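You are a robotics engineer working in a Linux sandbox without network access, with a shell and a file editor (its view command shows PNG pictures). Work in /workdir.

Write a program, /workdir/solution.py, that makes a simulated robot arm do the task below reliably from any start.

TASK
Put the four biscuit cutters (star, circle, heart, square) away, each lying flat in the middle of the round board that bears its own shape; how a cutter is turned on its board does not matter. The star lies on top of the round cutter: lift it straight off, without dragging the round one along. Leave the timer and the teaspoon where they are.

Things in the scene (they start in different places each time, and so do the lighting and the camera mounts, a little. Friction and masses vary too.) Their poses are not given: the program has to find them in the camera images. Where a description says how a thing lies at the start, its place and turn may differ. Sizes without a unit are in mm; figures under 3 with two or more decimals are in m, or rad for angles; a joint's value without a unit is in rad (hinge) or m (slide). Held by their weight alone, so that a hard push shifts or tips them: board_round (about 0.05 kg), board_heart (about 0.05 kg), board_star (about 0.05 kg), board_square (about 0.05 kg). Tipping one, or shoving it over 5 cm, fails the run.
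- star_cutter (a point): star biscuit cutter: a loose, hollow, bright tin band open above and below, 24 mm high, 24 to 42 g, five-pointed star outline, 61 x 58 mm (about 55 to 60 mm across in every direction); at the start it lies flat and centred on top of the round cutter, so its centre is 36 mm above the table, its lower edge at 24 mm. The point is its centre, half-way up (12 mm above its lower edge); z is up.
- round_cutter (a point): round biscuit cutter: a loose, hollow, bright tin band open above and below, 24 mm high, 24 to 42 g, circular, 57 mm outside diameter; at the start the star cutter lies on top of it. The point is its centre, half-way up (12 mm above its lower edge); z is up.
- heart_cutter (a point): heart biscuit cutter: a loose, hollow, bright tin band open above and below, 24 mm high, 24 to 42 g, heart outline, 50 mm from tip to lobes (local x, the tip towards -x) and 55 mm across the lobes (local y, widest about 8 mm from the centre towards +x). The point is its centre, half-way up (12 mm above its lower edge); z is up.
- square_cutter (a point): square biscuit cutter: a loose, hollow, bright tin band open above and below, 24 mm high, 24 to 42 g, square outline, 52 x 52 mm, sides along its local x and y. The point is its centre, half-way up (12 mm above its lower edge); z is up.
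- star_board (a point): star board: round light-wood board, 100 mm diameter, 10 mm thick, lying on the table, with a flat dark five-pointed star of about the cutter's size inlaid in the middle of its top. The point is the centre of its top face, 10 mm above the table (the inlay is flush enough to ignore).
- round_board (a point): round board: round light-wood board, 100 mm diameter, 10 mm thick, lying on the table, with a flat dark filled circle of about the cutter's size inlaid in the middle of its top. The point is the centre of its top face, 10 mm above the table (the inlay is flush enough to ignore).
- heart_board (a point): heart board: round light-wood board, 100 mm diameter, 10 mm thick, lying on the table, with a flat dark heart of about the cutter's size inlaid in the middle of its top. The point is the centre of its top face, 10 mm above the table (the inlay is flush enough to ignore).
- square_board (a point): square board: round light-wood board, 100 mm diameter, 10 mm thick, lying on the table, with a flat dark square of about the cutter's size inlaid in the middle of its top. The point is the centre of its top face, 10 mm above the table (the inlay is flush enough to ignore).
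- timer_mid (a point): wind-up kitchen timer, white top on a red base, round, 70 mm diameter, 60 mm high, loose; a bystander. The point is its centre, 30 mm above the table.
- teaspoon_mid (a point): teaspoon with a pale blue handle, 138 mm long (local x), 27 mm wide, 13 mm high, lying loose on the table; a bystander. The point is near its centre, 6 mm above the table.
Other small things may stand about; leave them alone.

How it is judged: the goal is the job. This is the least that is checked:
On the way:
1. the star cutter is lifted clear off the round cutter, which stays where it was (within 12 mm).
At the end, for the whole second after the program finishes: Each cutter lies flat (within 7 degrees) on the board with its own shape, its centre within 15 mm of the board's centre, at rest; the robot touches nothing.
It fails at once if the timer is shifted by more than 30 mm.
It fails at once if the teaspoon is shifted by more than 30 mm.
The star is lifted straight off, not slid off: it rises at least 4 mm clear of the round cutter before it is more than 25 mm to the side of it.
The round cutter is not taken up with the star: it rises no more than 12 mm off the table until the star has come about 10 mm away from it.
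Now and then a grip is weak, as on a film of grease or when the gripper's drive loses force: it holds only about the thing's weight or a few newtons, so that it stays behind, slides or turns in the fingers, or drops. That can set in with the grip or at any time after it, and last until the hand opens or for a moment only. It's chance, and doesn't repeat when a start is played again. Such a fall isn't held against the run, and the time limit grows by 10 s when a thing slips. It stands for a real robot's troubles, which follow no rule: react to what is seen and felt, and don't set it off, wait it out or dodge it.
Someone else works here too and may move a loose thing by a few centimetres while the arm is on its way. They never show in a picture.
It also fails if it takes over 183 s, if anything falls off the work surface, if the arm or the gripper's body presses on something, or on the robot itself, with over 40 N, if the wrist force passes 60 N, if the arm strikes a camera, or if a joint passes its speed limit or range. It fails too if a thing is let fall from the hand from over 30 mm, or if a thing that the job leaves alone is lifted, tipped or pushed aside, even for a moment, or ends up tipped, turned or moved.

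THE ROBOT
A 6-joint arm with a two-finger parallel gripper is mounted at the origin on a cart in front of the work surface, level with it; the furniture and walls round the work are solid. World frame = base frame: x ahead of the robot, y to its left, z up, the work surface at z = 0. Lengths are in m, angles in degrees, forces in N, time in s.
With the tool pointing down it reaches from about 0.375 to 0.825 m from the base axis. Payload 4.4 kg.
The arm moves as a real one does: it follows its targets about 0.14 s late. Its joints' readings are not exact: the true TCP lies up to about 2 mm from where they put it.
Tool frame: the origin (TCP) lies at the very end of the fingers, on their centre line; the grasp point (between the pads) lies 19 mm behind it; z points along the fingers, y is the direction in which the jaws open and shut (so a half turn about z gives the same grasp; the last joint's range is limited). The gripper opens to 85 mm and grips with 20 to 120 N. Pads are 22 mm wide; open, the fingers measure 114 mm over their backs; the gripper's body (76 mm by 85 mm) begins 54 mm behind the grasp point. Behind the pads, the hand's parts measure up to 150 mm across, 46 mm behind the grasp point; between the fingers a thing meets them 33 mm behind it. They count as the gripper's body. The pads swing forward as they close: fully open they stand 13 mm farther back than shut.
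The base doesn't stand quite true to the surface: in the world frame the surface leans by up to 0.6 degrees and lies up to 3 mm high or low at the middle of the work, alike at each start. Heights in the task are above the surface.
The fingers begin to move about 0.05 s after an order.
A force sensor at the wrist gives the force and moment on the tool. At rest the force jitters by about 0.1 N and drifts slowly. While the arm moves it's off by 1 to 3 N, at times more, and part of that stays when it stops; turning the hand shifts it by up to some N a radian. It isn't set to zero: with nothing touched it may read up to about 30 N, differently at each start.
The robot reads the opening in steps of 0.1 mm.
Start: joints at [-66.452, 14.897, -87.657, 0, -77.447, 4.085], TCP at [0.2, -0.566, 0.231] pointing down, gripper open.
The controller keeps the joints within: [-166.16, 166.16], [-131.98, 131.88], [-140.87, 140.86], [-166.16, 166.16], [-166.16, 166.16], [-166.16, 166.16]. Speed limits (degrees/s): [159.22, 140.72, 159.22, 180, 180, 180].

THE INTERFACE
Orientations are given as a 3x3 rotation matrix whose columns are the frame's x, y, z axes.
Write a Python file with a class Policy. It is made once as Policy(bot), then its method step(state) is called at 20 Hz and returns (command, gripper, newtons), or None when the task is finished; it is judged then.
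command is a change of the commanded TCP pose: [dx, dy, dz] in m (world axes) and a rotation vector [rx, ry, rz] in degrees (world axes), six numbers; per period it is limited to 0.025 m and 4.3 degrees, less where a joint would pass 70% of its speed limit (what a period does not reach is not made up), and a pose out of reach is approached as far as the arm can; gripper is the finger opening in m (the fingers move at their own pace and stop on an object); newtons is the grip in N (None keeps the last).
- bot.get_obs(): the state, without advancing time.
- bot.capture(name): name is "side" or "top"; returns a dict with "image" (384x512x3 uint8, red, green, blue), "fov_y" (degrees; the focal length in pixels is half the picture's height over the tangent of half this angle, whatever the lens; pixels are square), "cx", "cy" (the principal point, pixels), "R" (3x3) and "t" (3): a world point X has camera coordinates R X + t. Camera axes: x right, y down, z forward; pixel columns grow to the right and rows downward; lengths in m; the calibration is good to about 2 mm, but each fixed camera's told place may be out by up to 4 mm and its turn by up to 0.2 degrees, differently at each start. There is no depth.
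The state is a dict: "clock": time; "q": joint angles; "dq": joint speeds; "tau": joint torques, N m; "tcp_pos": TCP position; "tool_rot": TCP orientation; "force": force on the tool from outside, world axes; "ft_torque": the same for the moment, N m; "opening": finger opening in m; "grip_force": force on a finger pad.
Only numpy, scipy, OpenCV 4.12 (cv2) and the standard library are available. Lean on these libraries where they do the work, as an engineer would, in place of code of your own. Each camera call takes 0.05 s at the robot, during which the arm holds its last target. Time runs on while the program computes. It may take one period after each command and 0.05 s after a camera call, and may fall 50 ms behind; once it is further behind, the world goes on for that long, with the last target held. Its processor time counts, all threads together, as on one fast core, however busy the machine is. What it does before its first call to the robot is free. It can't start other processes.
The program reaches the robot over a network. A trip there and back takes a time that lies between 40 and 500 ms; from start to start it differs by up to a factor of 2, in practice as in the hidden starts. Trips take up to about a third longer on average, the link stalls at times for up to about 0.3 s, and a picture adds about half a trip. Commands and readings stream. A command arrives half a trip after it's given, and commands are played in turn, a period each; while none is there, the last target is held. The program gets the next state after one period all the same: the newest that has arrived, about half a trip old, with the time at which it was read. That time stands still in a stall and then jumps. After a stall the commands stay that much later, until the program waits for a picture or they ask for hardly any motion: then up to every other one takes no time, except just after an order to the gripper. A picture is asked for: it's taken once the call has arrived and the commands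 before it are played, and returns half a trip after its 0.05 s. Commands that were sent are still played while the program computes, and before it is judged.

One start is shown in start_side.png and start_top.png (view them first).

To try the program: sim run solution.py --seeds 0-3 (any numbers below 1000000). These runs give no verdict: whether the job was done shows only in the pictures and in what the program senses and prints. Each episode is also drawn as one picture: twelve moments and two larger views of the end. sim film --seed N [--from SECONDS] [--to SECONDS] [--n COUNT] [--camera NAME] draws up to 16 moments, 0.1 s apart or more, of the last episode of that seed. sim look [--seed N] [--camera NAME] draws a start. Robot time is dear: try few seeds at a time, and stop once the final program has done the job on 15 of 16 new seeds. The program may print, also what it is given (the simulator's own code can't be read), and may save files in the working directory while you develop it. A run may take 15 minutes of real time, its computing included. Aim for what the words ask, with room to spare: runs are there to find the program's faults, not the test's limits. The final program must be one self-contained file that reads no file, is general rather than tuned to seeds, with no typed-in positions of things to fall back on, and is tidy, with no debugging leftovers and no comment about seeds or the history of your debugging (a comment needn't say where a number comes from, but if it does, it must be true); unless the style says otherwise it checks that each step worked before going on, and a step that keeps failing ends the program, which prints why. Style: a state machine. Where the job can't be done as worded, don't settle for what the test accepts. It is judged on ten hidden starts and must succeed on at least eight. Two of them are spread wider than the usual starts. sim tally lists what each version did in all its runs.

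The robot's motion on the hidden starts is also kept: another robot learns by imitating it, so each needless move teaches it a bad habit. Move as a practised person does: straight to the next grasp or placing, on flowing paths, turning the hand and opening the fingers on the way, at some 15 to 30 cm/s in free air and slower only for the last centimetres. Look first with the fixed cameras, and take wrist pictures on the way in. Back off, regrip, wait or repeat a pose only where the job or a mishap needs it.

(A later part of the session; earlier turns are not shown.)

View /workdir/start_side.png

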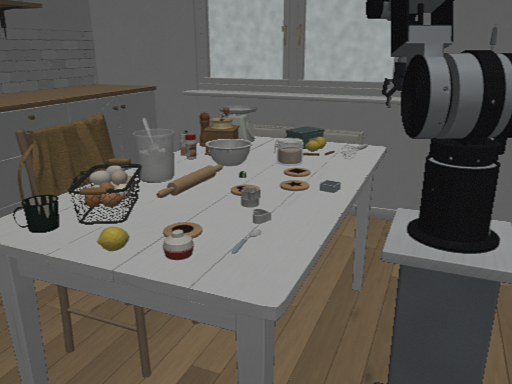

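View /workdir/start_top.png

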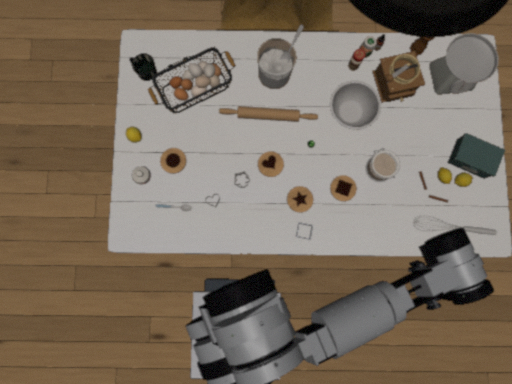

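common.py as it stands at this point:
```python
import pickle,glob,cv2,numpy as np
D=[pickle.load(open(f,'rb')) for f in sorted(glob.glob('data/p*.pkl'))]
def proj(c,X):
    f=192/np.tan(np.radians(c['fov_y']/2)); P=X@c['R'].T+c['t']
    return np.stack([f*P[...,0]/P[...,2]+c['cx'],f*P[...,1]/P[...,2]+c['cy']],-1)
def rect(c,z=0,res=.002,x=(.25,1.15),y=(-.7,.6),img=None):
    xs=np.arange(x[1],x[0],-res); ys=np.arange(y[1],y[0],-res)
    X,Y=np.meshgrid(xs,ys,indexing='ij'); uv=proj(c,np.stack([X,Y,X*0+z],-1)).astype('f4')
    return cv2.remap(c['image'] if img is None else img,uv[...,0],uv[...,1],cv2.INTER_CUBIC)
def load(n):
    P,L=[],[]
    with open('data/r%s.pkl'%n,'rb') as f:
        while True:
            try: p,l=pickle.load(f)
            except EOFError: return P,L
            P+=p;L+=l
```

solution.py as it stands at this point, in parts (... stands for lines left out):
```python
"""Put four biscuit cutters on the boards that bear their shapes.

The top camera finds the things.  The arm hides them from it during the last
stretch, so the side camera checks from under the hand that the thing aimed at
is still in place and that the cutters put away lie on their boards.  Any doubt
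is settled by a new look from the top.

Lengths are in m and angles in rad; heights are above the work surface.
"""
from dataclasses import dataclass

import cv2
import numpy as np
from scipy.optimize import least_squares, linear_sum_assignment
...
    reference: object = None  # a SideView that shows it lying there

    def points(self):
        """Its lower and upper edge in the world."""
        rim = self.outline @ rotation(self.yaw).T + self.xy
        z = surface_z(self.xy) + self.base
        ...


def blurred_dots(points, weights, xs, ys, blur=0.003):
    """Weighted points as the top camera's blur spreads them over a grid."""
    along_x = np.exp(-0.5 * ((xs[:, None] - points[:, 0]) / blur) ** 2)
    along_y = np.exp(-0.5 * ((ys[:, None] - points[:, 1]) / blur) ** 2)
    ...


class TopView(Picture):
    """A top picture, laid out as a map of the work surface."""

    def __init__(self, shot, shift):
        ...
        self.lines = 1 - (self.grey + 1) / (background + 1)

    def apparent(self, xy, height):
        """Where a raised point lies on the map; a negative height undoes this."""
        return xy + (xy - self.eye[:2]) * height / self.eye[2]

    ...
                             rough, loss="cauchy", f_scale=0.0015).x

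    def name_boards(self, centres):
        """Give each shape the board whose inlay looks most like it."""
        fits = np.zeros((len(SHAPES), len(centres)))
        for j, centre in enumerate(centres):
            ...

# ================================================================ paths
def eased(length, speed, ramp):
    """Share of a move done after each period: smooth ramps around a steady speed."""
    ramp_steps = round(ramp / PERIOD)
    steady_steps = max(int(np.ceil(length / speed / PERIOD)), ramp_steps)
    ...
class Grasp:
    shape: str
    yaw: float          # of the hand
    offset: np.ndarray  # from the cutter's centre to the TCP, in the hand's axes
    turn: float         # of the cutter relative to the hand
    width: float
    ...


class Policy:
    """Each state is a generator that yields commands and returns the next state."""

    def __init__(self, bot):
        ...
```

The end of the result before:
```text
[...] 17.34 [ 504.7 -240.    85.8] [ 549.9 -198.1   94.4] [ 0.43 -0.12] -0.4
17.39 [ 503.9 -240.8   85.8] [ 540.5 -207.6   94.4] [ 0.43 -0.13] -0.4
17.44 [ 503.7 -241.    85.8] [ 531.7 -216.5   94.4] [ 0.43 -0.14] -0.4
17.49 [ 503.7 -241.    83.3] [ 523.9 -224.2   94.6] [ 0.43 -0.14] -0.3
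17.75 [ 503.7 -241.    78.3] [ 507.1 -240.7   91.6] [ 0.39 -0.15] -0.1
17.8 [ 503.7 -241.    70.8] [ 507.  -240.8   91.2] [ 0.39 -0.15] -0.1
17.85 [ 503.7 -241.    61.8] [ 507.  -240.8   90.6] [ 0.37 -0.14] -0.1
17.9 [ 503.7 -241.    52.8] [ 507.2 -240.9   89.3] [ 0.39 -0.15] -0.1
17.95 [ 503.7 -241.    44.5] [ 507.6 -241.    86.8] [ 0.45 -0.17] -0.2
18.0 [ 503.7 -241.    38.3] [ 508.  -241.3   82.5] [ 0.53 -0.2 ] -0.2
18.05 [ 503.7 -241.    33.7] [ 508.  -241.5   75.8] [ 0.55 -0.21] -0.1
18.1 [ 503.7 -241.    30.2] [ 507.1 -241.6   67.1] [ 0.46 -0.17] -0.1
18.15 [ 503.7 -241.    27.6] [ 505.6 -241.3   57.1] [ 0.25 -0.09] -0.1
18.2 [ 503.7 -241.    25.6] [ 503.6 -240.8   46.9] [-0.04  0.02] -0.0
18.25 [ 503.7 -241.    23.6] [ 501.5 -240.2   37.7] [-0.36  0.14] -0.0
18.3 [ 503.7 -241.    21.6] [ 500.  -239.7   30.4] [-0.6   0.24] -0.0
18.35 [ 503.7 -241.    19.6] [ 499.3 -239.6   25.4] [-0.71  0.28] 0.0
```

```bash
cd /workdir; cat > solution.py <<'E'
"""Put four biscuit cutters on the boards that bear their shapes.

The top camera finds the things.  The arm hides them from it on the last stretch,
so the side camera checks from under the hand that the thing aimed at is still in
place, and that each cutter put away lies on its board.  A lost cutter, or any
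doubt, is settled by moving the arm aside for a new look from the top.

    start -> approach -> grip -> carry -> set_down -> approach ... -> finish
    any mishap -> look_again -> approach (or carry, with a cutter in hand)

Lengths are in m and angles in rad; heights are above the work surface.
"""
from collections import Counter
from dataclasses import dataclass, replace

import cv2
import numpy as np
from scipy.optimize import least_squares, linear_sum_assignment

cv2.setNumThreads(1)

# The things and the robot
SHAPES = ("star", "round", "heart", "square")
CUTTER_HEIGHT = 0.024
WALL = 0.001
BOARD_RADIUS = 0.050
BOARD_HEIGHT = 0.010
PLATE_CORNER = np.array([0.150, 0.160])  # front left corner of the robot's mounting plate
REACH = (0.385, 0.825)
FULL_OPENING = 0.085
PAD_WIDTH = 0.022

# Motion
PERIOD = 0.05
SPEED = 0.28
TURN_SPEED = np.radians(70)
TRAVEL_HEIGHT = 0.088  # of the TCP: a held cutter clears the timer
HOVER_HEIGHT = 0.060   # of the TCP over a cutter's support, for the side camera's check
GRASP_HEIGHT = 0.003   # of the TCP over a cutter's lower edge
RELEASE_GAP = 0.0015
FINGER_ROOM = 0.028    # opening beyond a cutter's width
SQUEEZE = 0.010        # the fingers are sent this far inside a cutter's width
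GRIP_FORCE = 20        # N
CONTACT_FORCE = 7      # N

# Checks
PLACED_WITHIN = 0.009
MAX_GRASPS = 6         # of one cutter
MAX_LOOKS = 4          # in a row, with no grasp or placing between them


class GiveUp(Exception):
    """A step keeps failing."""


def surface_z(xy):
    """World z of the work surface, as measured by touching it with the fingers."""
    return -0.0004 - 0.0017 * (xy[0] - 0.55) - 0.0045 * xy[1]


def hand_pose(xy, height, yaw):
    return np.array([xy[0], xy[1], surface_z(xy) + height, yaw])


def rotation(angle):
    c, s = np.cos(angle), np.sin(angle)
    return np.array([[c, -s], [s, c]])


def direction(angle):
    return np.stack([np.cos(angle), np.sin(angle)], -1)


def distance(a, b):
    return np.linalg.norm(np.subtract(a, b), axis=-1)


# ==================================================================== shapes
def evenly_spaced(polygon, count=80):
    closed = np.vstack([polygon, polygon[:1]])
    arc = np.r_[0, np.cumsum(distance(closed[1:], closed[:-1]))]
    at = np.arange(count) / count * arc[-1]
    return np.c_[np.interp(at, arc, closed[:, 0]), np.interp(at, arc, closed[:, 1])]


def make_outlines():
    """Outlines about each thing's centre; for a cutter, the middle line of its band."""
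    t = np.linspace(0, 2 * np.pi, 200, endpoint=False)
    heart_x = 13 * np.cos(t) - 5 * np.cos(2 * t) - 2 * np.cos(3 * t) - np.cos(4 * t)
    box = np.array([[1, 1], [-1, 1], [-1, -1], [1, -1]])
    outlines = {
        "star": (0.0245 + 0.006 * np.cos(5 * t))[:, None] * direction(t),
        "round": 0.0275 * direction(t),
        "heart": 0.00167 * np.c_[heart_x + 0.8, 16 * np.sin(t) ** 3],
        "square": 0.0252 * box,
        "board": BOARD_RADIUS * direction(t),
    }
    return {shape: evenly_spaced(points) for shape, points in outlines.items()}


OUTLINE = make_outlines()
TURNS = {shape: np.radians(np.arange(0, period, 12)) for shape, period in zip(SHAPES, (72, 1, 360, 90))}

# Ways to hold each cutter: (jaw direction in its frame, pads' shift across that, added cost).
# The star and the heart sit firmest between a tip and the notch opposite.
HOLDS = {
    "star": [(np.radians(angle), 0.0, 0.0) for angle in range(0, 360, 72)],
    "round": [(np.radians(angle), 0.0, 0.0) for angle in range(0, 180, 10)],
    "heart": [(0.0, 0.0, 0.0), (np.pi / 2, 0.005, 1.6)],
    "square": [(0.0, 0.0, 0.0), (np.pi / 2, 0.0, 0.0)],
}


@dataclass(frozen=True, eq=False)
class Thing:
    """A cutter or a board where it was last seen or put."""
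    shape: str
    xy: np.ndarray
    yaw: float = 0.0
    base: float = 0.0  # height of its lower edge

    @property
    def height(self):
        return BOARD_HEIGHT if self.shape == "board" else CUTTER_HEIGHT

    def rim(self):
        return OUTLINE[self.shape] @ rotation(self.yaw).T + self.xy

    def points(self):
        """Its lower and upper edge in the world."""
        rim, z = self.rim(), surface_z(self.xy) + self.base
        return np.vstack([np.c_[rim, np.full(len(rim), z + h)] for h in (0, self.height)])


def support_height(cutter, boards, others):
    """Height of a cutter's lower edge, given what it overlaps; half way if it leans."""
    heights = [0.0]
    for thing in [*boards, *others]:
        size = BOARD_RADIUS if thing.shape == "board" else 0.027
        if distance(cutter.xy, thing.xy) < size:
            heights.append(thing.base + thing.height)
        elif distance(cutter.rim(), thing.xy).min() < size - 0.004:
            heights.append(thing.base + thing.height / 2)
    return max(heights)


# ==================================================================== cameras
class Picture:
    """A picture with its camera; shift corrects the camera's told place."""

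    def __init__(self, shot, shift=0.0):
        self.image = shot["image"].astype(np.float32)
        self.focal = self.image.shape[0] / 2 / np.tan(np.radians(shot["fov_y"]) / 2)
        self.principal = np.array([shot["cx"], shot["cy"]])
        self.R = np.asarray(shot["R"])
        self.eye = -self.R.T @ np.asarray(shot["t"]) + shift

    def project(self, points):
        local = (points - self.eye) @ self.R.T
        return self.focal * local[..., :2] / local[..., 2:] + self.principal

    def sample(self, image, points):
        """An image's values at a two-dimensional array of world points."""
        return cv2.remap(image, self.project(points).astype(np.float32), None, cv2.INTER_CUBIC)


def grid(xs, ys):
    return np.dstack(np.meshgrid(xs, ys, indexing="ij"))


def woodiness(image):
    return (image[..., 0] - image[..., 2]) / (image[..., 0] + image[..., 2] + 20)


def paleness(image):
    """About zero for wood and inlay alike, higher for tin, highest for white."""
    return image[..., 2] - 0.5 * image[..., 0]


# -------------------------------------------------------------------- from the top
CELL = 0.002
MAP_X = np.arange(0.24, 0.87, CELL)
MAP_Y = np.arange(-0.62, 0.62, CELL)
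MAP_XY = grid(MAP_X, MAP_Y)
MAP_POINTS = np.dstack([MAP_XY, surface_z(MAP_XY.T).T])
NEAR_ROBOT = distance(MAP_XY, 0) < REACH[1] + 0.04


def window(xy, radius):
    """The part of the map around a point."""
    return (slice(*np.searchsorted(MAP_X, [xy[0] - radius, xy[0] + radius])),
            slice(*np.searchsorted(MAP_Y, [xy[1] - radius, xy[1] + radius])))


def blurred_dots(points, weights, xs, ys, blur=0.003):
    """Weighted points as the top camera's blur spreads them over a grid."""
    along_x = np.exp(-0.5 * ((xs[:, None] - points[:, 0]) / blur) ** 2)
    along_y = np.exp(-0.5 * ((ys[:, None] - points[:, 1]) / blur) ** 2)
    return (along_x * weights[..., None, :]) @ along_y.T


def band_template(shape, turn):
    rim, axis = OUTLINE[shape] @ rotation(turn).T, np.arange(-20, 21) * CELL
    return blurred_dots(rim, np.ones(len(rim)), axis, axis).astype(np.float32)


def inlay_template(shape, turn):
    outline = OUTLINE[shape]
    if shape == "star":  # the inlaid star has sharper tips than the cutter
        outline = np.tile([0.031, 0.014], 5)[:, None] * direction(np.arange(10) * np.pi / 5)
    corners = (outline @ rotation(turn).T)[:, ::-1] / CELL + 16
    filled = cv2.fillPoly(np.zeros((33, 33), np.float32), [np.int32(corners * 16)], 1, shift=4)
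    return cv2.GaussianBlur(filled, (0, 0), 1.5)


BANDS = {shape: [band_template(shape, turn) for turn in TURNS[shape]] for shape in SHAPES}
BANDS["stack"] = [band + BANDS["round"][0] for band in BANDS["star"]]
INLAYS = {shape: [inlay_template(shape, turn) for turn in TURNS[shape]] for shape in SHAPES}


def top_camera_shift(shot):
    """Correction of the top camera's place, from where it shows the mounting plate's corner."""
    picture, offsets = Picture(shot), np.arange(-0.04, 0.02, 0.001)
    xy = grid(offsets, offsets) + PLATE_CORNER
    pale = paleness(picture.sample(picture.image, np.dstack([xy, np.zeros(xy.shape[:2])])))

    def edge(profile):
        fall = -np.gradient(profile) * (offsets > -0.018)
        weight = np.clip(fall - 0.3 * fall.max(), 0, None) * (abs(offsets - offsets[fall.argmax()]) < 0.008)
        return weight @ offsets / (weight.sum() + 1e-9)

    left = edge(pale[:25].mean(0))
    front = edge(pale[:, (offsets < left - 0.006) & (offsets > left - 0.026)].mean(1))
    return -np.array([front, left, 0]) if np.hypot(front, left) < 0.016 else np.zeros(3)


class TopView(Picture):
    """A top picture, laid out as a map of the work surface."""

    def __init__(self, shot, shift):
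        super().__init__(shot, shift)
        self.map = cv2.GaussianBlur(self.sample(self.image, MAP_POINTS), (0, 0), 0.8)
        self.grey = self.map.mean(2)
        # Tin shows as thin dark lines; the table's long seams stay in the background.
        background = cv2.morphologyEx(self.grey, cv2.MORPH_CLOSE, np.ones((1, 41), np.uint8))
        self.tin = 1 - (self.grey + 1) / (background + 1)
        self.readable = np.ones(self.tin.shape, bool)
        self.boards = self._find_boards()
        for board in self.boards:
            self._read_tin_on(board)

    def apparent(self, xy, height):
        """Where a raised point lies on the map; a negative height undoes this."""
        return self.eye[:2] + (xy - self.eye[:2]) * self.eye[2] / (self.eye[2] - height)

    def room_from_arm(self, hand_xy, xy):
        """About how far a spot lies outside what the arm hides with its hand at hand_xy."""
        outwards = hand_xy / distance(hand_xy, 0)
        wrist = self.apparent(hand_xy + 0.043 * rotation(np.pi / 2) @ outwards, 0.47)
        elbow = self.apparent(0.4 * hand_xy, 0.70)
        return min(distance(np.linspace(elbow, wrist, 20), xy).min() - 0.12,
                   distance(np.linspace(hand_xy, wrist, 8), xy).min() - 0.09)

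    def _find_boards(self):
        radius = np.hypot(*np.mgrid[-30:31, -30:31]) * CELL
        inner, outer = (radius > 0.040) & (radius < 0.047), (radius > 0.053) & (radius < 0.060)
        wood = np.clip((woodiness(self.map) - 0.06) / 0.12, 0, 1)
        score = cv2.filter2D(wood, -1, inner / inner.sum() - outer / outer.sum()) * NEAR_ROBOT
        boards = []
        while score.max() > 0.6:
            rough = MAP_XY[np.unravel_index(score.argmax(), score.shape)]
            score[window(rough, 0.06)] = 0
            boards.append(Thing("board", self.apparent(self._fit_disc(rough), -0.8 * BOARD_HEIGHT)))
        return boards

    def _fit_disc(self, rough):
        radii, rays = np.arange(0.042, 0.059, 0.001), direction(np.arange(48) * np.pi / 24)
        xy = rough + rays[:, None] * radii[:, None]
        colour = self.sample(self.image, np.dstack([xy, np.full(xy.shape[:2], surface_z(rough))]))
        rise = np.gradient(cv2.blur(colour[..., 2] - colour[..., 0], (3, 1)), axis=1)
        rim = rough + rays * radii[rise.argmax(1), None]
        return least_squares(lambda centre: distance(rim, centre) - BOARD_RADIUS,
                             rough, loss="cauchy", f_scale=0.0015).x

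    def _read_tin_on(self, board):
        """On a board, tin is what is bluer than any mix of wood and inlay."""
        centre = self.apparent(board.xy, 0.8 * BOARD_HEIGHT)
        area = window(centre, 0.06)
        radius = distance(MAP_XY[area], centre)
        face, edge = radius < 0.044, (radius >= 0.044) & (radius < 0.057)
        red, _, blue = self.map[area][face].T
        plain = np.ones(len(red), bool)
        for _ in range(3):
            excess = blue - np.polyval(np.polyfit(red[plain], blue[plain], 1), red)
            plain = excess < np.percentile(excess, 70)
        self.tin[area][face] = 1.3 * excess / np.percentile(self.grey[area], 90)
        self.tin[area][edge] = 0.02
        self.readable[area][edge] = False

    def named_boards(self):
        """Give each shape the board whose inlay looks most like it."""
        likeness = np.zeros((len(SHAPES), len(self.boards)))
        for j, board in enumerate(self.boards):
            centre = self.apparent(board.xy, BOARD_HEIGHT)
            area = window(centre, 0.041)
            face, red = distance(MAP_XY[area], centre) < 0.043, self.map[area][..., 0]
            dark = np.where(face, np.percentile(red[face], 80) - red, 0).astype(np.float32)
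            for i, shape in enumerate(SHAPES):
                likeness[i, j] = max(cv2.matchTemplate(dark, inlay, cv2.TM_CCOEFF_NORMED).max()
                                     for inlay in INLAYS[shape])
        return {SHAPES[i]: self.boards[j] for i, j in zip(*linear_sum_assignment(-likeness))}

    def find_cutter(self, kind, near, radius, others=()):
        """Search around a spot for a shape, or for the "stack" of star on round.

        The other cutters given explain their own lines, and may lie under it.
        Returns {shape: Thing}, empty if nothing fits well.
        """
        area = window(near, radius + 0.04)
        scores = np.array([cv2.matchTemplate(self.tin[area], band, cv2.TM_CCOEFF_NORMED)
                           for band in BANDS[kind]])
        best = scores.max(0) * NEAR_ROBOT[area][20:-20, 20:-20]
        found, found_quality = [], 0.55
        for _ in range(4):
            i, j = np.unravel_index(best.argmax(), best.shape)
            if best[i, j] < 0.4 or found_quality > 0.8:
                break
            best[max(i - 4, 0):i + 5, max(j - 4, 0):j + 5] = 0
            xy = self.apparent(MAP_XY[area][i + 20, j + 20], -CUTTER_HEIGHT / 2)
            shape = "star" if kind == "stack" else kind
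            guess = Thing(shape, xy, TURNS[shape][scores[:, i, j].argmax()])
            sought = [guess, Thing("round", xy)] if kind == "stack" else [guess]
            beside = [other for other in others if distance(other.xy, xy) < 0.075]
            sought, quality = self._fit_bands(self._rested(sought, beside), beside)
            if quality > found_quality:
                found, found_quality = self._rested(sought, beside), quality
        self.quality = found_quality
        return {cutter.shape: cutter for cutter in found}

    def _rested(self, pile, others):
        """A pile of cutters, topmost first, each at the height of what is under it."""
        rested = []
        for cutter in reversed(pile):
            rested.insert(0, replace(cutter, base=support_height(cutter, self.boards, [*rested, *others])))
        return rested

    def _band_images(self, cutter, xs, ys):
        """Images of the top edge and of the wall's shading, whose mix is the cutter's look."""
        rim = cutter.rim()
        normal = (np.roll(rim, 1, 0) - np.roll(rim, -1, 0))[:, ::-1] * [1, -1]
        normal /= distance(normal, 0)[:, None] + 1e-9
        facing = np.sum(normal * (rim - self.eye[:2]), axis=1)
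        shading = np.array([abs(facing), *(facing * normal.T)])
        wall = sum(blurred_dots(self.apparent(rim, cutter.base + level * CUTTER_HEIGHT), shading, xs, ys)
                   for level in (0.21, 0.79))
        top = blurred_dots(self.apparent(rim, cutter.base + CUTTER_HEIGHT), np.ones(len(rim)), xs, ys)
        return [top, *wall]

    def _fit_bands(self, sought, beside):
        """Refine the sought cutters' poses; also returns the share they explain of what the rest leave."""
        centre = self.apparent(sought[0].xy, CUTTER_HEIGHT / 2)
        area = window(centre, 0.044)
        xs, ys = MAP_X[area[0]], MAP_Y[area[1]]
        used = (distance(MAP_XY[area], centre) < 0.043) & self.readable[area]
        seen = self.tin[area][used]

        def images(cutters):
            return [image[used] for cutter in cutters for image in self._band_images(cutter, xs, ys)]

        def left_over(columns):
            basis = np.array(columns).T
            mix = np.linalg.solve(basis.T @ basis + 1e-6 * np.eye(len(columns)), basis.T @ seen)
            return basis @ mix - seen

        def moved(change):
            return [replace(cutter, xy=cutter.xy + 0.001 * step[:2], yaw=cutter.yaw + 0.04 * step[2])
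                    for cutter, step in zip(sought, change.reshape(-1, 3))]

        rest = [np.ones(len(seen)), *images(beside)]
        fit = least_squares(lambda change: np.r_[left_over(rest + images(moved(change))), 0.003 * change],
                            np.zeros(3 * len(sought)), method="lm", x_scale=1.0, ftol=3e-3, max_nfev=60)
        cutters = moved(fit.x)
        unexplained = np.sum(fit.fun ** 2)
        # Each cutter of a pile must add something to the fit.
        if len(cutters) > 1 and any(unexplained > 0.7 * np.sum(left_over(rest + images([cutter])) ** 2)
                                    for cutter in cutters):
            return cutters, 0.0
        return cutters, 1 - unexplained / (np.sum(left_over(rest) ** 2) + 1e-9)

    def clutter(self, known):
        """Points of whatever stands on the table besides the known things."""
        _, labels, stats, _ = cv2.connectedComponentsWithStats(np.uint8(woodiness(self.map) < 0.12))
        table = np.zeros(labels.shape, np.uint8)
        biggest = labels == 1 + stats[1:, cv2.CC_STAT_AREA].argmax()
        cv2.fillConvexPoly(table, cv2.convexHull(cv2.findNonZero(np.uint8(biggest))), 1)
        white = cv2.morphologyEx(self.grey, cv2.MORPH_CLOSE, np.ones((71, 71), np.uint8))
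        marked = (self.tin > 0.09) | (self.grey < 0.7 * white) | (abs(woodiness(self.map)) > 0.15)
        marked &= cv2.erode(table, np.ones((11, 11), np.uint8)) > 0
        for thing in known:
            centre = self.apparent(thing.xy, thing.base + thing.height / 2)
            area = window(centre, 0.07)
            marked[area] &= distance(MAP_XY[area], centre) > distance(thing.rim(), thing.xy).max() + 0.011
        _, labels, stats, _ = cv2.connectedComponentsWithStats(np.uint8(marked))
        return MAP_XY[marked & (stats[:, cv2.CC_STAT_HEIGHT] > 4)[labels]]


# -------------------------------------------------------------------- from the side
def side_camera_shift(shot, boards):
    """Correction of the side camera's place that puts the boards where the top camera has them."""
    view = SideView(shot, 0.0, boards, None)
    drawn = np.max([view.silhouette(board.points()) for board in boards], axis=0)
    x, y, width, height = cv2.boundingRect(np.uint8(drawn > 0))
    around = cv2.dilate(np.uint8(drawn > 0), np.ones((7, 7), np.uint8))
    crop = np.s_[y - 3:y + height + 3, x - 3:x + width + 3]
    seen = cv2.getRectSubPix(-view.pale, (width + 18, height + 18), (x + (width - 1) / 2, y + (height - 1) / 2))
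    score = cv2.matchTemplate(seen, drawn[crop], cv2.TM_CCOEFF_NORMED, mask=around[crop])
    fine = cv2.resize(score, None, fx=15, fy=15, interpolation=cv2.INTER_CUBIC)
    pixels = (np.array(cv2.minMaxLoc(fine)[3]) - 7) / 15 - 6
    depth = np.mean([distance(board.points().mean(0), view.eye) for board in boards])
    return -view.R.T @ np.r_[pixels * depth / view.focal, 0]


class SideView(Picture):
    """A side picture, with what was known to lie on the table and where the hand was."""

    def __init__(self, shot, shift, things, pose):
        super().__init__(shot, shift)
        smooth = cv2.GaussianBlur(self.image, (0, 0), 0.7)
        self.grey, self.pale = smooth.mean(2), paleness(smooth)
        self.things = set(things)
        self.pose = pose

    def silhouette(self, points, margin=0):
        """Share of each pixel that a convex body covers, grown by a margin in pixels."""
        corners = cv2.convexHull(np.float32(self.project(points)))[:, 0]
        size = np.array(self.grey.shape[::-1])
        low = np.clip(np.floor(corners.min(0)).astype(int) - 1, 0, size - 1)
        high = np.clip(np.ceil(corners.max(0)).astype(int) + 2, low + 1, size)
        fine = np.zeros(6 * (high - low)[::-1], np.float32)
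        cv2.fillConvexPoly(fine, np.int32(np.rint((corners - low + 0.5) * 6 - 0.5)), 1)
        cover = np.zeros_like(self.grey)
        cover[low[1]:high[1], low[0]:high[0]] = cv2.resize(fine, tuple(high - low), interpolation=cv2.INTER_AREA)
        return cv2.dilate(cover, np.ones((2 * margin + 1,) * 2, np.uint8))

    def _hidden(self, other, spared=()):
        """Pixels taken by the hand, or by a thing that isn't at the same place in the other view."""
        box = grid([-1, 1], [-1, 1]).reshape(-1, 2)
        hand = np.vstack([np.c_[(box * half) @ rotation(self.pose[3]).T + self.pose[:2], np.full(4, self.pose[2] + z)]
                          for half, z in (((0.03, 0.06), -0.004), ((0.06, 0.09), 0.06), ((0.06, 0.09), 0.4))])
        bodies = [hand] + [thing.points() for thing in self.things - other.things - set(spared)]
        return np.any([self.silhouette(body, 2) > 0 for body in bodies], axis=0)

    def _lift(self, mask, z):
        """The world points at height z that the mask's pixels show."""
        pixels = np.argwhere(mask)[:, ::-1]
        rays = np.c_[(pixels - self.principal) / self.focal, np.ones(len(pixels))] @ self.R
        return self.eye + rays * (z - self.eye[2]) / rays[:, 2:]

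    @staticmethod
    def _search(cost, reach):
        """The shift on the table, up to reach each way, that costs least."""
        best = np.zeros(3)
        for span, step in ((reach, 0.004), (0.003, 0.001)):
            steps = np.arange(-round(span / step), round(span / step) + 1) * step
            shifts = best + np.c_[grid(steps, steps).reshape(-1, 2), np.zeros(len(steps) ** 2)]
            best = shifts[cost(shifts[:, None]).argmin()]
        return best

    def track(self, thing, before, reach):
        """How far a thing has moved since an earlier view; None if it can't be matched."""
        mask = self.silhouette(thing.points(), 2) > 0
        hidden = self._hidden(before)
        shown = mask & ~before._hidden(self)
        if np.sum(shown & ~hidden) < 0.2 * mask.sum():
            return np.zeros(2)
        gain = np.median(before.grey[::4, ::4] / (self.grey[::4, ::4] + 1e-3))
        then, now = (before.pale, self.pale) if thing.shape == "board" else (before.grey, self.grey)
        then, now = then[shown], np.where(hidden, np.nan, now * gain).astype(np.float32)
        limit = max(0.25 * np.ptp(np.percentile(then, [5, 95])), 5)
        points = self._lift(shown, thing.points()[:, 2].mean())

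        def misfit(shifts, every=1):
            return abs(self.sample(now, points[::every] + shifts) - then[::every]) / limit

        def cost(shifts):
            squares = np.minimum(misfit(shifts, 1 + len(shifts) * len(points) // 100000), 1) ** 2
            return (np.nansum(squares, axis=1) + 3) / (np.sum(squares >= 0, axis=1) + 3)

        for span in sorted({0.0, reach}):
            shift = self._search(cost, span)
            errors = misfit(shift[None, None])
            self.bad = np.sum(errors > 1) / max(np.sum(errors >= 0), 1)
            if np.sum(errors > 1) < (0.12 if span else 0.03) * np.sum(errors >= 0):
                return shift[:2]
        return None

    def offset_on_board(self, cutter, board, empty):
        """How far a cutter lies from where it was put, given a view of its board still empty.

        Returns None if no cutter shows on the board.
        """
        face = self.silhouette(board.points()) > 0.9
        bare = empty.pale < np.percentile(empty.pale[face], 25) + 0.12 * np.median(empty.grey[face])
        shown = face & bare & ~self._hidden(empty, [cutter]) & ~empty._hidden(self)
        if shown.sum() < 0.3 * face.sum():
            return None
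        change = (self.pale - empty.pale)[shown]
        change = np.minimum(change, np.percentile(change, 85))
        change = (change - change.mean()) / (change.std() + 1)
        drawn = cv2.GaussianBlur(self.silhouette(cutter.points()), (0, 0), 0.8)
        points = self._lift(shown, surface_z(board.xy) + BOARD_HEIGHT)

        def cost(shifts):
            cover = self.sample(drawn, points - shifts)
            return -(cover @ change) / (len(change) * cover.std(axis=1) + 1e-6)

        shift = self._search(cost, 0.024)
        self.corr = -cost(shift[None, None])[0]
        return shift[:2] if cost(shift[None, None])[0] < -0.6 else None


# ==================================================================== paths
def eased(length, speed, ramp):
    """Share of a move done after each period: smooth ramps around a steady speed."""
    ramp_steps = round(ramp / PERIOD)
    steady_steps = max(int(np.ceil(length / speed / PERIOD)), ramp_steps)
    pace = np.convolve(np.ones(steady_steps), np.sin(np.pi * (np.arange(ramp_steps) + 0.5) / ramp_steps))
    return np.cumsum(pace) / pace.sum()


def travel_path(start, goal):
    """Poses (x, y, z, yaw) of an arch: up to the travelling height, across, and down to the goal."""
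    way = max(distance(start[:2], goal[:2]), abs(goal[3] - start[3]) * SPEED / TURN_SPEED)
    top = max(goal[2], TRAVEL_HEIGHT if distance(start[:2], goal[:2]) > 0.02 else 0)
    across, rise, dip = eased(way, SPEED, 0.55), eased(top - start[2], 0.2, 0.45), eased(0, 1, 0.3)
    if start[2] > top:
        rise = across ** 2
    elif top - start[2] > 0.03:
        across = np.r_[np.zeros(np.searchsorted(rise, 0.35)), across]
    if way < 0.001:
        across = np.ones(1)
    steps = max(len(across), len(rise))
    across, rise = (np.pad(shares, (0, steps - len(shares)), "edge") for shares in (across, rise))
    path = start + np.outer(across, goal - start)
    path[:, 2] = start[2] + rise * (top - start[2]) + np.pad(dip, (steps - len(dip), 0)) * (goal[2] - top)
    # Bow the path outwards where it would cut too close to the base.
    radius, bow = distance(path[:, :2], 0), 4 * across * (1 - across)
    push = np.max((REACH[0] - radius[bow > 0.2]) / bow[bow > 0.2], initial=0)
    path[:, :2] *= (1 + push * bow / radius)[:, None]
    return path


def descent_path(start, goal):
    """Poses that line up over the goal early and slow down for the last centimetres."""
    steps = round((0.85 + 8 * distance(start[:2], goal[:2])) / PERIOD)
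    u = (np.arange(steps) + 0.5) / steps
    pace = u * (1 - u) ** 1.7
    down = np.cumsum(pace) / pace.sum()
    across = np.sin(np.minimum(u / 0.65, 1) * np.pi / 2) ** 2
    return start + np.c_[across, across, down, across] * (goal - start)


# ==================================================================== the state machine
@dataclass
class Grasp:
    """How a cutter is to be held, or is held."""
    shape: str
    yaw: float          # of the hand when it grips
    offset: np.ndarray  # from the cutter's centre to the TCP, in the hand's axes
    turn: float         # of the cutter relative to the hand
    width: float
    height: float       # of the TCP over the cutter's lower edge

    def hand_xy(self, centre, yaw):
        return centre + rotation(yaw) @ self.offset


class Policy:
    """Each state is a generator that yields commands and returns the next state."""

    def __init__(self, bot):
        self.bot = bot
        self.obs = None
        self.pose = self.home = None  # x, y, z, yaw: as commanded, and at the start
        self.pace = np.zeros(4)       # last change of the commanded pose
        self.opening = FULL_OPENING
        self.top_shift = self.side_shift = self.top = self.clutter = None
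        self.boards, self.cutters = {}, {}  # by shape; a cutter in hand or lost is left out
        self.side_views = {}          # per thing, a side view that shows it where it lies
        self.unchecked = set()        # cutters put down and not yet seen on their boards
        self.grasp = None
        self.holding = False
        self.doubt = None             # the thing to look at again
        self.grasps, self.looks = Counter(), 0
        self.state = self.start()

    def step(self, state):
        self.obs = state
        while self.state is not None:
            try:
                return next(self.state), self.opening, GRIP_FORCE
            except StopIteration as done:
                self.state = done.value() if done.value else None
            except GiveUp as reason:
                print(f"Giving up: {reason}.")
                self.state = None
        return None

    # ---------------------------------------------------------------- states
    def start(self):
        """Correct both cameras and find everything."""
        self.pose = self.home = self.measured_pose()
        for _ in range(MAX_LOOKS):
            shot = self.bot.capture("top")
            self.top_shift = top_camera_shift(shot)
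            self.top = TopView(shot, self.top_shift)
            self.boards, self.cutters = self.top.named_boards(), {}
            for kind in ("stack", "heart", "square"):
                self.cutters.update(self.top.find_cutter(kind, (0, 0), 1.0))
            if len(self.boards) == len(self.cutters) == len(SHAPES):
                break
            yield from self.stay()
        else:
            raise GiveUp(f"found only the boards {list(self.boards)} and the cutters {list(self.cutters)}")
        self.clutter = self.top.clutter(self.things())
        shot = self.bot.capture("side")
        self.side_shift = side_camera_shift(shot, list(self.boards.values()))
        self.side_views = dict.fromkeys(self.things(), SideView(shot, self.side_shift, self.things(), self.pose))
        return self.approach

    def approach(self):
        """Go to the next cutter; from above it, check the last placing and the cutter's place."""
        cutter = self.next_cutter()
        if cutter is None:
            return self.finish
        grasp = self.grasp = self.plan_grasp(cutter)
        xy = grasp.hand_xy(cutter.xy, grasp.yaw)
        path = travel_path(self.pose, hand_pose(xy, cutter.base + HOVER_HEIGHT, grasp.yaw))
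        yield from self.follow(path[:len(path) // 2])
        self.opening = min(grasp.width + FINGER_ROOM, FULL_OPENING)
        yield from self.follow(path[len(path) // 2:])

        view = self.look_from_side()
        if not self.check_placings(view):
            return self.look_again
        shift = view.track(cutter, self.side_views[cutter], 0.0)
        if shift is None:
            return self.in_doubt(cutter, f"the {cutter.shape} cutter seems to have moved")
        self.cutters[cutter.shape] = replace(cutter, xy=cutter.xy + shift)
        return self.grip

    def grip(self):
        """Go down around the cutter and close the fingers on it."""
        grasp = self.grasp
        cutter = self.cutters[grasp.shape]
        self.grasps[grasp.shape] += 1
        if self.grasps[grasp.shape] > MAX_GRASPS:
            raise GiveUp(f"the {grasp.shape} cutter is not on its board after {MAX_GRASPS} grasps")
        goal = hand_pose(grasp.hand_xy(cutter.xy, grasp.yaw), cutter.base + grasp.height, grasp.yaw)
        touching = self.contact_test()
        if (yield from self.follow(descent_path(self.pose, goal), touching)) or not (yield from self.settle(touching)):
            yield from self.recoil()
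            return self.in_doubt(cutter, f"the fingers did not get down around the {grasp.shape} cutter")

        # The pads swing down as they close: easing up keeps them from pressing the cutter down.
        self.opening = grasp.width - SQUEEZE
        yield from self.follow(self.pose + np.outer(np.arange(1, 5), [0, 0, 0.0006, 0]))
        yield from self.stay(16, lambda: self.obs["grip_force"] > GRIP_FORCE / 2)
        if abs(self.obs["opening"] - grasp.width) > 0.007:
            yield from self.let_go()
            return self.in_doubt(cutter, f"the fingers did not close properly on the {grasp.shape} cutter")
        grasp.height = self.obs["tcp_pos"][2] - surface_z(cutter.xy) - cutter.base
        del self.cutters[grasp.shape]
        self.holding, self.looks = True, 0
        return self.carry

    def carry(self):
        """Lift the cutter straight up, take it over its board, and check the board's place."""
        grasp = self.grasp
        board = self.boards[grasp.shape]
        yaw = min(self.pose[3] + np.radians(np.arange(-180, 181, 10)),
                  key=lambda angle: self.pose_cost(board.xy, angle, board))
        goal = hand_pose(grasp.hand_xy(board.xy, yaw), BOARD_HEIGHT + HOVER_HEIGHT, yaw)
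        if (yield from self.follow(travel_path(self.pose, goal), self.dropped)):
            return self.lost

        view = self.look_from_side()
        shift = view.track(board, self.side_views[board], 0.06)
        if shift is None:
            return self.in_doubt(board, f"the {grasp.shape} board seems to have moved")
        view.things.remove(board)
        board = self.boards[grasp.shape] = replace(board, xy=board.xy + shift)
        view.things.add(board)
        self.side_views[board] = view
        return self.set_down

    def set_down(self):
        """Lower the cutter to its board, or until it touches, and let go."""
        grasp, yaw = self.grasp, self.pose[3]
        board = self.boards[grasp.shape]
        goal = hand_pose(grasp.hand_xy(board.xy, yaw), BOARD_HEIGHT + RELEASE_GAP + grasp.height, yaw)
        touching = self.contact_test()

        def interrupted():
            return touching() or self.dropped()

        if not (yield from self.follow(descent_path(self.pose, goal), interrupted)):
            yield from self.settle(interrupted)
        if self.dropped():
            self.opening = FULL_OPENING
            yield from self.recoil()
            return self.lost
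        if touching():
            yield from self.recoil()
        yield from self.let_go()
        self.cutters[grasp.shape] = Thing(grasp.shape, board.xy, yaw + grasp.turn, BOARD_HEIGHT)
        self.unchecked.add(grasp.shape)
        self.holding, self.looks = False, 0
        return self.approach

    def lost(self):
        """The cutter has slipped out of the fingers: slow down and look for it."""
        self.holding = False
        fallen = Thing(self.grasp.shape, self.obs["tcp_pos"][:2].copy())
        self.opening = min(self.grasp.width + FINGER_ROOM, FULL_OPENING)
        yield from self.follow(self.pose + np.outer(np.cumsum(np.linspace(0.9, 0.1, 6)), self.pace))
        return self.in_doubt(fallen, f"the {fallen.shape} cutter slipped")

    def look_again(self):
        """Move the arm out of the top camera's way, no farther than needed, and find things anew."""
        self.looks += 1
        if self.looks > MAX_LOOKS:
            raise GiveUp(f"the {self.doubt.shape} near {np.round(self.doubt.xy, 2)} "
                         f"could not be made out in {MAX_LOOKS} looks")
        whole_table = self.looks > 1
        yield from self.follow(travel_path(self.pose, self.home if whole_table else self.vantage(self.doubt.xy)))
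        self.top = TopView(self.bot.capture("top"), self.top_shift)
        missing = self.update_things(whole_table)
        if missing:
            self.doubt = missing
            return self.look_again
        view = self.look_from_side()
        self.side_views = {thing: self.side_views.get(thing, view) for thing in self.things()}
        return self.carry if self.holding else self.approach

    def finish(self):
        """Lift the hand clear and make sure of the last placing."""
        if self.unchecked:
            yield from self.follow(travel_path(self.pose, hand_pose(self.pose[:2], TRAVEL_HEIGHT, self.pose[3])))
            if not self.check_placings(self.look_from_side()):
                return self.look_again
        print("All four cutters lie on their boards.")
        return None

    # ---------------------------------------------------------------- seeing and feeling
    def things(self):
        return [*self.boards.values(), *self.cutters.values()]

    def in_doubt(self, thing, why):
        print(f"{self.obs['clock']:.1f} s: {why}.")
        self.doubt = thing
        return self.look_again

    def look_from_side(self):
        return SideView(self.bot.capture("side"), self.side_shift, self.things(), self.pose)

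    def check_placings(self, view):
        """Confirm the cutters just put down; False if one needs a look from the top."""
        for shape in sorted(self.unchecked):
            cutter, board = self.cutters[shape], self.boards[shape]
            if view.hides(board, self.side_views[board]):
                continue
            offset = view.offset_on_board(cutter, board, self.side_views[board])
            if offset is None or distance(offset, 0) > PLACED_WITHIN:
                self.in_doubt(cutter, f"the {shape} cutter does not show in the middle of its board")
                return False
            self.unchecked.remove(shape)
        return True

    def update_things(self, whole_table):
        """Take the things' places from the top view; returns a thing that should show and doesn't."""

        def in_view(thing):
            return thing is self.doubt or self.top.room_from_arm(self.pose[:2], thing.xy) > BOARD_RADIUS

        def newer(old, new):
            return old if old is not self.doubt and distance(old.xy, new.xy) < 0.002 else new

        for shape, board in self.boards.items():
            seen = min(self.top.boards, key=lambda found: distance(found.xy, board.xy), default=None)
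            if seen and distance(seen.xy, board.xy) < 0.07:
                self.boards[shape] = newer(board, seen)
            elif in_view(board):
                return board

        # Lower cutters come first, so that those on top of them are fitted over them.
        sought = sorted(filter(in_view, self.cutters.values()), key=lambda cutter: cutter.base)
        if self.grasp.shape not in self.cutters and not self.holding:
            sought.append(Thing(self.grasp.shape, self.doubt.xy, base=np.inf))
        for cutter in sought:
            radius = 1.0 if whole_table else 0.06 if cutter.shape in self.cutters else 0.15
            found = {}
            if cutter.shape in ("star", "round") and not self.is_placed("star"):
                found = self.top.find_cutter("stack", cutter.xy, radius)
            others = [other for other in self.cutters.values() if other.shape != cutter.shape]
            found = found or self.top.find_cutter(cutter.shape, cutter.xy, radius, others)
            if not found:
                return cutter
            for shape, seen in found.items():
                self.cutters[shape] = newer(self.cutters[shape], seen) if shape in self.cutters else seen
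                self.unchecked.discard(shape)
        return None

    def measured_pose(self):
        x_axis = self.obs["tool_rot"][:, 0]
        return np.r_[self.obs["tcp_pos"], np.arctan2(x_axis[1], x_axis[0])]

    def dropped(self):
        return self.obs["opening"] < self.grasp.width - 0.8 * SQUEEZE

    def contact_test(self):
        """A test for an upward push on the tool, from now on."""
        unloaded = self.obs["force"][2]
        return lambda: self.obs["force"][2] - unloaded > CONTACT_FORCE

    # ---------------------------------------------------------------- planning
    def is_placed(self, shape):
        cutter = self.cutters.get(shape)
        return (cutter is not None and cutter.base == BOARD_HEIGHT
                and distance(cutter.xy, self.boards[shape].xy) <= PLACED_WITHIN)

    def next_cutter(self):
        """The nearest cutter still to do that has nothing on it or on its board."""
        def free(cutter):
            return not any(distance(other.xy, self.boards[cutter.shape].xy) < 0.07
                           or (distance(other.xy, cutter.xy) < 0.05 and other.base > cutter.base)
                           for other in self.cutters.values() if other is not cutter)

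        to_do = [cutter for cutter in self.cutters.values() if not self.is_placed(cutter.shape)]
        if to_do and not any(map(free, to_do)):
            raise GiveUp("the cutters left block each other")
        return min(filter(free, to_do), key=lambda cutter: distance(cutter.xy, self.pose[:2]), default=None)

    def plan_grasp(self, cutter):
        """The firm hold that leaves the fingers room and turns the hand least."""
        options = []
        for jaw, shift, cost in HOLDS[cutter.shape]:
            in_hand = OUTLINE[cutter.shape] @ rotation(np.pi / 2 - jaw).T
            between = in_hand[abs(in_hand[:, 0] - shift) <= PAD_WIDTH / 2, 1]
            offset, width = np.array([shift, (between.max() + between.min()) / 2]), np.ptp(between) + WALL
            fingers = cutter.xy + np.outer([-0.04, -0.028, 0.028, 0.04], direction(cutter.yaw + jaw))
            over_board = any(distance(fingers, board.xy).min() < BOARD_RADIUS + 0.012 for board in self.boards.values())
            height = max(GRASP_HEIGHT, over_board * BOARD_HEIGHT - cutter.base)
            for half_turns in range(-4, 4):
                yaw = cutter.yaw + jaw - np.pi / 2 + half_turns * np.pi
                grasp = Grasp(cutter.shape, yaw, offset * (-1) ** half_turns, cutter.yaw - yaw, width, height)
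                options.append((cost + 200 * height + self.pose_cost(cutter.xy, yaw, cutter), grasp))
        return min(options, key=lambda option: option[0])[1]

    def pose_cost(self, xy, yaw, target):
        """How ill a hand pose suits: the wrist's range, room round the fingers, turning."""
        if abs(np.arctan2(xy[1], xy[0]) - yaw) > np.radians(145):
            return np.inf
        others = [cutter.rim() for cutter in self.cutters.values() if distance(cutter.xy, target.xy) > 0.027]
        obstacles = np.vstack([self.clutter, *others])
        obstacles = obstacles[distance(obstacles, xy) < 0.11]
        fingers = xy + np.outer([-0.065, -0.04, 0.04, 0.065], direction(yaw + np.pi / 2))
        room = distance(obstacles[:, None], fingers).min(initial=1.0)
        return abs(yaw - self.pose[3]) + 150 * max(0.035 - room, 0)

    def vantage(self, xy):
        """The nearest pose from which the arm leaves a spot in the top camera's view."""
        spots = [radius * direction(angle) for radius in (0.40, 0.46, 0.52, 0.58)
                 for angle in np.radians(np.arange(-36, 49, 4))]
        clear = [spot for spot in [self.pose[:2], *spots] if self.top.room_from_arm(spot, xy) > 0.08]
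        if not clear:
            return self.home
        spot = min(clear, key=lambda spot: distance(spot, self.pose[:2]))
        swing = np.arctan2(spot[1], spot[0]) - np.arctan2(self.pose[1], self.pose[0])
        return hand_pose(spot, TRAVEL_HEIGHT, self.pose[3] + swing)

    # ---------------------------------------------------------------- commands
    def follow(self, path, stop=lambda: False):
        """Command each pose in turn; returns True if the stop test ended it early."""
        for pose in path:
            if stop():
                return True
            self.pace, self.pose = pose - self.pose, pose
            yield [*self.pace[:3], 0, 0, np.degrees(self.pace[3])]
        return False

    def stay(self, periods=1, stop=lambda: False):
        return (yield from self.follow([self.pose] * periods, stop))

    def settle(self, stop):
        """Let the arm catch up with its target; returns whether it did."""
        arrived = yield from self.stay(30, lambda: stop() or distance(self.obs["tcp_pos"], self.pose[:3]) < 0.003)
        return arrived and not stop()

    def recoil(self):
        """Take back the part of a descent that the arm has not made yet."""
        rise = max(self.obs["tcp_pos"][2] + 0.001 - self.pose[2], 0)
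        steps = int(rise / 0.015) + 1
        yield from self.follow(self.pose + np.outer(np.arange(1, steps + 1) / steps, [0, 0, rise, 0]))
        yield from self.stay()

    def let_go(self):
        closed = self.obs["opening"]
        self.opening = min(self.grasp.width + FINGER_ROOM, FULL_OPENING)
        if not (yield from self.stay(40, lambda: self.obs["opening"] > min(closed + 0.004, self.opening - 0.002))):
            raise GiveUp("the fingers do not open")
E
python3 - <<'E'
s=open('/workdir/solution.py').read()
s=s.replace('''    def _hidden(self, other, spared=()):
        """Pixels taken by the hand, or by a thing that isn't at the same place in the other view."""
        box = grid([-1, 1], [-1, 1]).reshape(-1, 2)
        hand = np.vstack([np.c_[(box * half) @ rotation(self.pose[3]).T + self.pose[:2], np.full(4, self.pose[2] + z)]
                          for half, z in (((0.03, 0.06), -0.004), ((0.06, 0.09), 0.06), ((0.06, 0.09), 0.4))])
        bodies = [hand] + [thing.points() for thing in self.things - other.things - set(spared)]
''','''    def _hand(self):
        """Corners of a body that encloses the hand, a cutter in it, and the wrist."""
        box, turn = grid([-1, 1], [-1, 1]).reshape(-1, 2), rotation(self.pose[3])
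        levels = (((0.03, 0.055), -0.003), ((0.05, 0.08), 0.06), ((0.05, 0.08), 0.4))
        return np.vstack([np.c_[(box * half) @ turn.T, np.full(4, z)] for half, z in levels]) + self.pose[:3]

    def hand_hides(self, thing):
        cover = self.silhouette(thing.points())
        return np.sum(cover * self.silhouette(self._hand(), 2)) > 0.3 * cover.sum()

    def _hidden(self, other, spared=()):
        """Pixels taken by the hand, or by a thing that isn't at the same place in the other view."""
        bodies = [self._hand()] + [thing.points() for thing in self.things - other.things - set(spared)]
''').replace("view.hides(board, self.side_views[board])","view.hand_hides(board)")
open('/workdir/solution.py','w').write(s)
E
cat > t2.py <<'E'
from common import *
import solution as S,time
from dataclasses import replace
T=time.process_time
def init(top,side):
    sh=S.top_camera_shift(top); v=S.TopView(top,sh); B=v.named_boards(); C={};q=[]
    for k in('stack','heart','square'): C.update(v.find_cutter(k,(0,0),1.)); q.append(v.quality)
    cl=v.clutter([*B.values(),*C.values()])
    return sh,v,B,C,q,S.side_camera_shift(side,list(B.values()))
if __name__=='__main__':
  for d in D:
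    t=T();sh,v,B,C,q,ss=init(d['top'],d['side']);print(len(v.boards),len(C),np.round(q,2),np.round(ss*1e3,1),[c.base for c in C.values()],round(T()-t,2))
  for n in (15076,22065,9623,18273,16097,18168):
    P,L=load(n);sh,v,B,C,q,ss=init(P[0][2],P[1][2]);print(n)
    ref=S.SideView(P[1][2],ss,[*B.values(),*C.values()],P[1][3]);C0=dict(C)
    fin=S.TopView(P[-1][2],sh); FB=fin.named_boards() ; last=None
    FB={s:min(fin.boards,key=lambda b:S.distance(b.xy,B[s].xy)) for s in B}
    sides=[p for p in P if p[0]=='side'][1:]
    for k,p in enumerate(sides):
        if k%2==0:
            t=T();w=S.SideView(p[2],ss,[*B.values(),*C.values()],p[3])
            if last:
                s,e=last; o=w.offset_on_board(C[s],B[s],e); f=fin.find_cutter(s,B[s].xy,.06)
                print('   placed',s,'hid' if w.hand_hides(B[s]) else '',None if o is None else np.round(o*1e3),round(getattr(w,'corr',0),2),'top',np.round((f[s].xy-FB[s].xy)*1e3,1) if f else None,round(fin.quality,2),round(T()-t,3))
            if k==8: break
            s=min([s for s in C if C[s] is C0[s] and (s!='round' or C['star'] is not C0['star'])],key=lambda s:S.distance(C[s].xy,p[3][:2]))
            t=T();d=w.track(C[s],ref,0.);print('  cutter',s,None if d is None else np.round(d*1e3),round(getattr(w,'bad',-1),3),round(T()-t,3));c=C.pop(s)
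        else:
            t=T();w=S.SideView(p[2],ss,[*B.values(),*C.values()],p[3])
            d=w.track(B[s],ref,.06);print('  board',s,None if d is None else np.round(d*1e3),round(w.bad,3),'top',np.round((FB[s].xy-B[s].xy)*1e3,1),round(T()-t,3))
            w.things.remove(B[s]);B[s]=replace(B[s],xy=B[s].xy+(0 if d is None else d));w.things.add(B[s])
            C[s]=replace(c,xy=B[s].xy,base=.01);last=(s,w)
E
OMP_NUM_THREADS=1 python3 t2.py
```

```text
4 4 [0.93 0.94 0.94] [-0.5 -2.3  6.4] [0.024, 0.0, 0.0, 0.0] 0.25
4 4 [0.94 0.97 0.96] [ 0.9  1.  -1.9] [0.024, 0.0, 0.0, 0.0] 0.22
4 4 [0.94 0.94 0.95] [ 0.2  1.5 -4. ] [0.024, 0.0, 0.0, 0.0] 0.22
4 4 [0.94 0.81 0.94] [-3.6 -1.4 -0.3] [0.024, 0.0, 0.0, 0.0] 0.23
4 4 [0.91 0.91 0.95] [-4.2 -3.2  4.3] [0.024, 0.0, 0.0, 0.0] 0.22
4 4 [0.92 0.91 0.95] [-1.3 -0.7  0.8] [0.024, 0.0, 0.0, 0.0] 0.23
4 4 [0.91 0.93 0.96] [-0.1  0.8 -2.4] [0.024, 0.0, 0.0, 0.0] 0.22
4 4 [0.93 0.94 0.93] [-1.4 -0.7  0.6] [0.024, 0.0, 0.0, 0.0] 0.22
4 4 [0.92 0.94 0.94] [-1.9 -2.2  4.1] [0.024, 0.0, 0.0, 0.0] 0.22
4 4 [0.93 0.94 0.94] [ 1.8  1.5 -2.4] [0.024, 0.0, 0.0, 0.0] 0.22
4 4 [0.93 0.92 0.97] [-7.4 -2.  -3.3] [0.024, 0.0, 0.0, 0.0] 0.22
4 4 [0.89 0.95 0.95] [-3.4 -0.9 -1.3] [0.024, 0.0, 0.0, 0.0] 0.23
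4 4 [0.91 0.94 0.95] [-3.2 -2.1  2.8] [0.024, 0.0, 0.0, 0.0] 0.23
4 4 [0.93 0.95 0.93] [ 1.6  1.1 -1.3] [0.024, 0.0, 0.0, 0.0] 0.22
4 4 [0.95 0.93 0.94] [-1.8 -0.6 -0.1] [0.024, 0.0, 0.0, 0.0] 0.23
4 4 [0.93 0.96 0.96] [ 1.1 -0.8  3.7] [0.024, 0.0, 0.0, 0.0] 0.23
15076
  cutter square [0. 0.] 0.0 0.004
  board square [0. 0.] 0.0 top [0.1 0.1] 0.007
   placed square  [ 0. -2.] 0.93 top [-0.9 -0.8] 0.88 0.016
  cutter star [0. 0.] 0.0 0.004
  board star [0. 0.] 0.0 top [ 0.3 -0.4] 0.009
   placed star  [ 4. -3.] 0.9 top [1.2 1.9] 0.91 0.017
  cutter round [0. 0.] 0.0 0.005
  board round [0. 0.] 0.0 top [-0.2  0.3] 0.009
   placed round  [ 1. -2.] 0.91 top [ 0.5 -2.9] 0.87 0.015
  cutter heart [0. 0.] 0.0 0.006
  board heart [0. 0.] 0.0 top [0.1 0.3] 0.011
   placed heart  [ 3. -2.] 0.93 top [ 1.2 -1.5] 0.92 0.02
22065
  cutter square [0. 0.] 0.0 0.004
  board square [0. 0.] 0.0 top [-0.1 -0.1] 0.007
   placed square  None 0.01 top None 0.55 0.009
  cutter star [0. 0.] 0.0 0.004
  board star [0. 0.] 0.0 top [0.1 0.1] 0.008
   placed star  [ 1. -3.] 0.92 top [-0.2  0. ] 0.86 0.016
  cutter round [0. 0.] 0.0 0.004
  board round [0. 0.] 0.0 top [-0.1 -0.1] 0.009
   placed round  [3. 0.] 0.93 top [2.  1.1] 0.81 0.016
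  cutter heart [0. 0.] 0.0 0.006
  board heart [0. 0.] 0.0 top [ 0. -0.] 0.01
   placed heart  [3. 1.] 0.94 top [1.  0.7] 0.87 0.019
9623
  cutter star [0. 0.] 0.0 0.003
  board star [17. -9.] 0.0 top [16.4 -9.5] 0.014
   placed star  [-15.   7.] 0.92 top [-15.5   9.5] 0.87 0.018
  cutter square [0. 0.] 0.0 0.005
  board square [0. 0.] 0.0 top [ 0.3 -0.2] 0.008
   placed square hid None 0 top [ 4.  -0.8] 0.84 0.014
  cutter heart [0. 0.] 0.0 0.005
  board heart [0. 0.] 0.0 top [ 0.2 -0.2] 0.009
   placed heart  None 0.14 top None 0.55 0.01
  cutter round [0. 0.] 0.0 0.005
  board round [0. 0.] 0.0 top [-0.1 -0.1] 0.011
   placed round  [ 5. -1.] 0.93 top [ 5.6 -0.3] 0.87 0.02
18273
  cutter square [0. 0.] 0.0 0.004
  board square [0. 0.] 0.0 top [0.3 0.3] 0.009
   placed square  [2. 3.] 0.89 top [2.  4.1] 0.88 0.022
  cutter heart [0. 0.] 0.0 0.004
  board heart [0. 0.] 0.001 top [-0.1 -0. ] 0.009
   placed heart  [3. 0.] 0.89 top [2.1 0.1] 0.88 0.021
  cutter star [0. 0.] 0.0 0.005
  board star [-13.  22.] 0.0 top [-13.  21.] 0.015
   placed star  [ 18. -27.] 0.75 top [ 18.3 -26.6] 0.74 0.018
  cutter round [0. 0.] 0.0 0.005
  board round [0. 0.] 0.0 top [ 0.3 -0.1] 0.01
   placed round  [ 4. -2.] 0.9 top [3.5 1.5] 0.87 0.017
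16097
  cutter heart [0. 0.] 0.0 0.004
  board heart [0. 0.] 0.0 top [-0.1  0.2] 0.009
   placed heart  [ 0. -1.] 0.91 top [ 0.4 -0.8] 0.89 0.021
  cutter square [0. 0.] 0.0 0.005
  board square [0. 0.] 0.0 top [-0.1  0.5] 0.009
   placed square  [-1.  2.] 0.9 top [0.1 0.5] 0.9 0.017
  cutter star [0. 0.] 0.0 0.006
  board star [0. 0.] 0.0 top [-0.4 -0. ] 0.01
   placed star hid None 0 top [-0.6 -1.2] 0.9 0.013
  cutter round [0. 0.] 0.0 0.006
  board round [0. 0.] 0.0 top [ 0.1 -0.1] 0.011
   placed round  [ 2. -2.] 0.82 top [ 1.6 -2. ] 0.89 0.015
18168
  cutter star [0. 0.] 0.0 0.004
  board star [0. 0.] 0.0 top [-0.   0.1] 0.009
   placed star hid [ 0. -4.] 0.85 top [ 1.1 -0.7] 0.91 0.016
  cutter heart [0. 0.] 0.0 0.005
  board heart [0. 0.] 0.0 top [-0.1  0. ] 0.01
   placed heart  [ 3. -3.] 0.89 top [ 2.4 -0.8] 0.9 0.021
  cutter square [0. 0.] 0.0 0.005
  board square [0. 0.] 0.0 top [ 0.1 -0. ] 0.009
   placed square  [ 3. -3.] 0.87 top [ 1.  -0.8] 0.92 0.016
  cutter round [0. 0.] 0.0 0.006
  board round [0. 0.] 0.0 top [0.4 0.1] 0.01
   placed round  [ 1. -3.] 0.87 top [ 0.2 -3.3] 0.89 0.018
```

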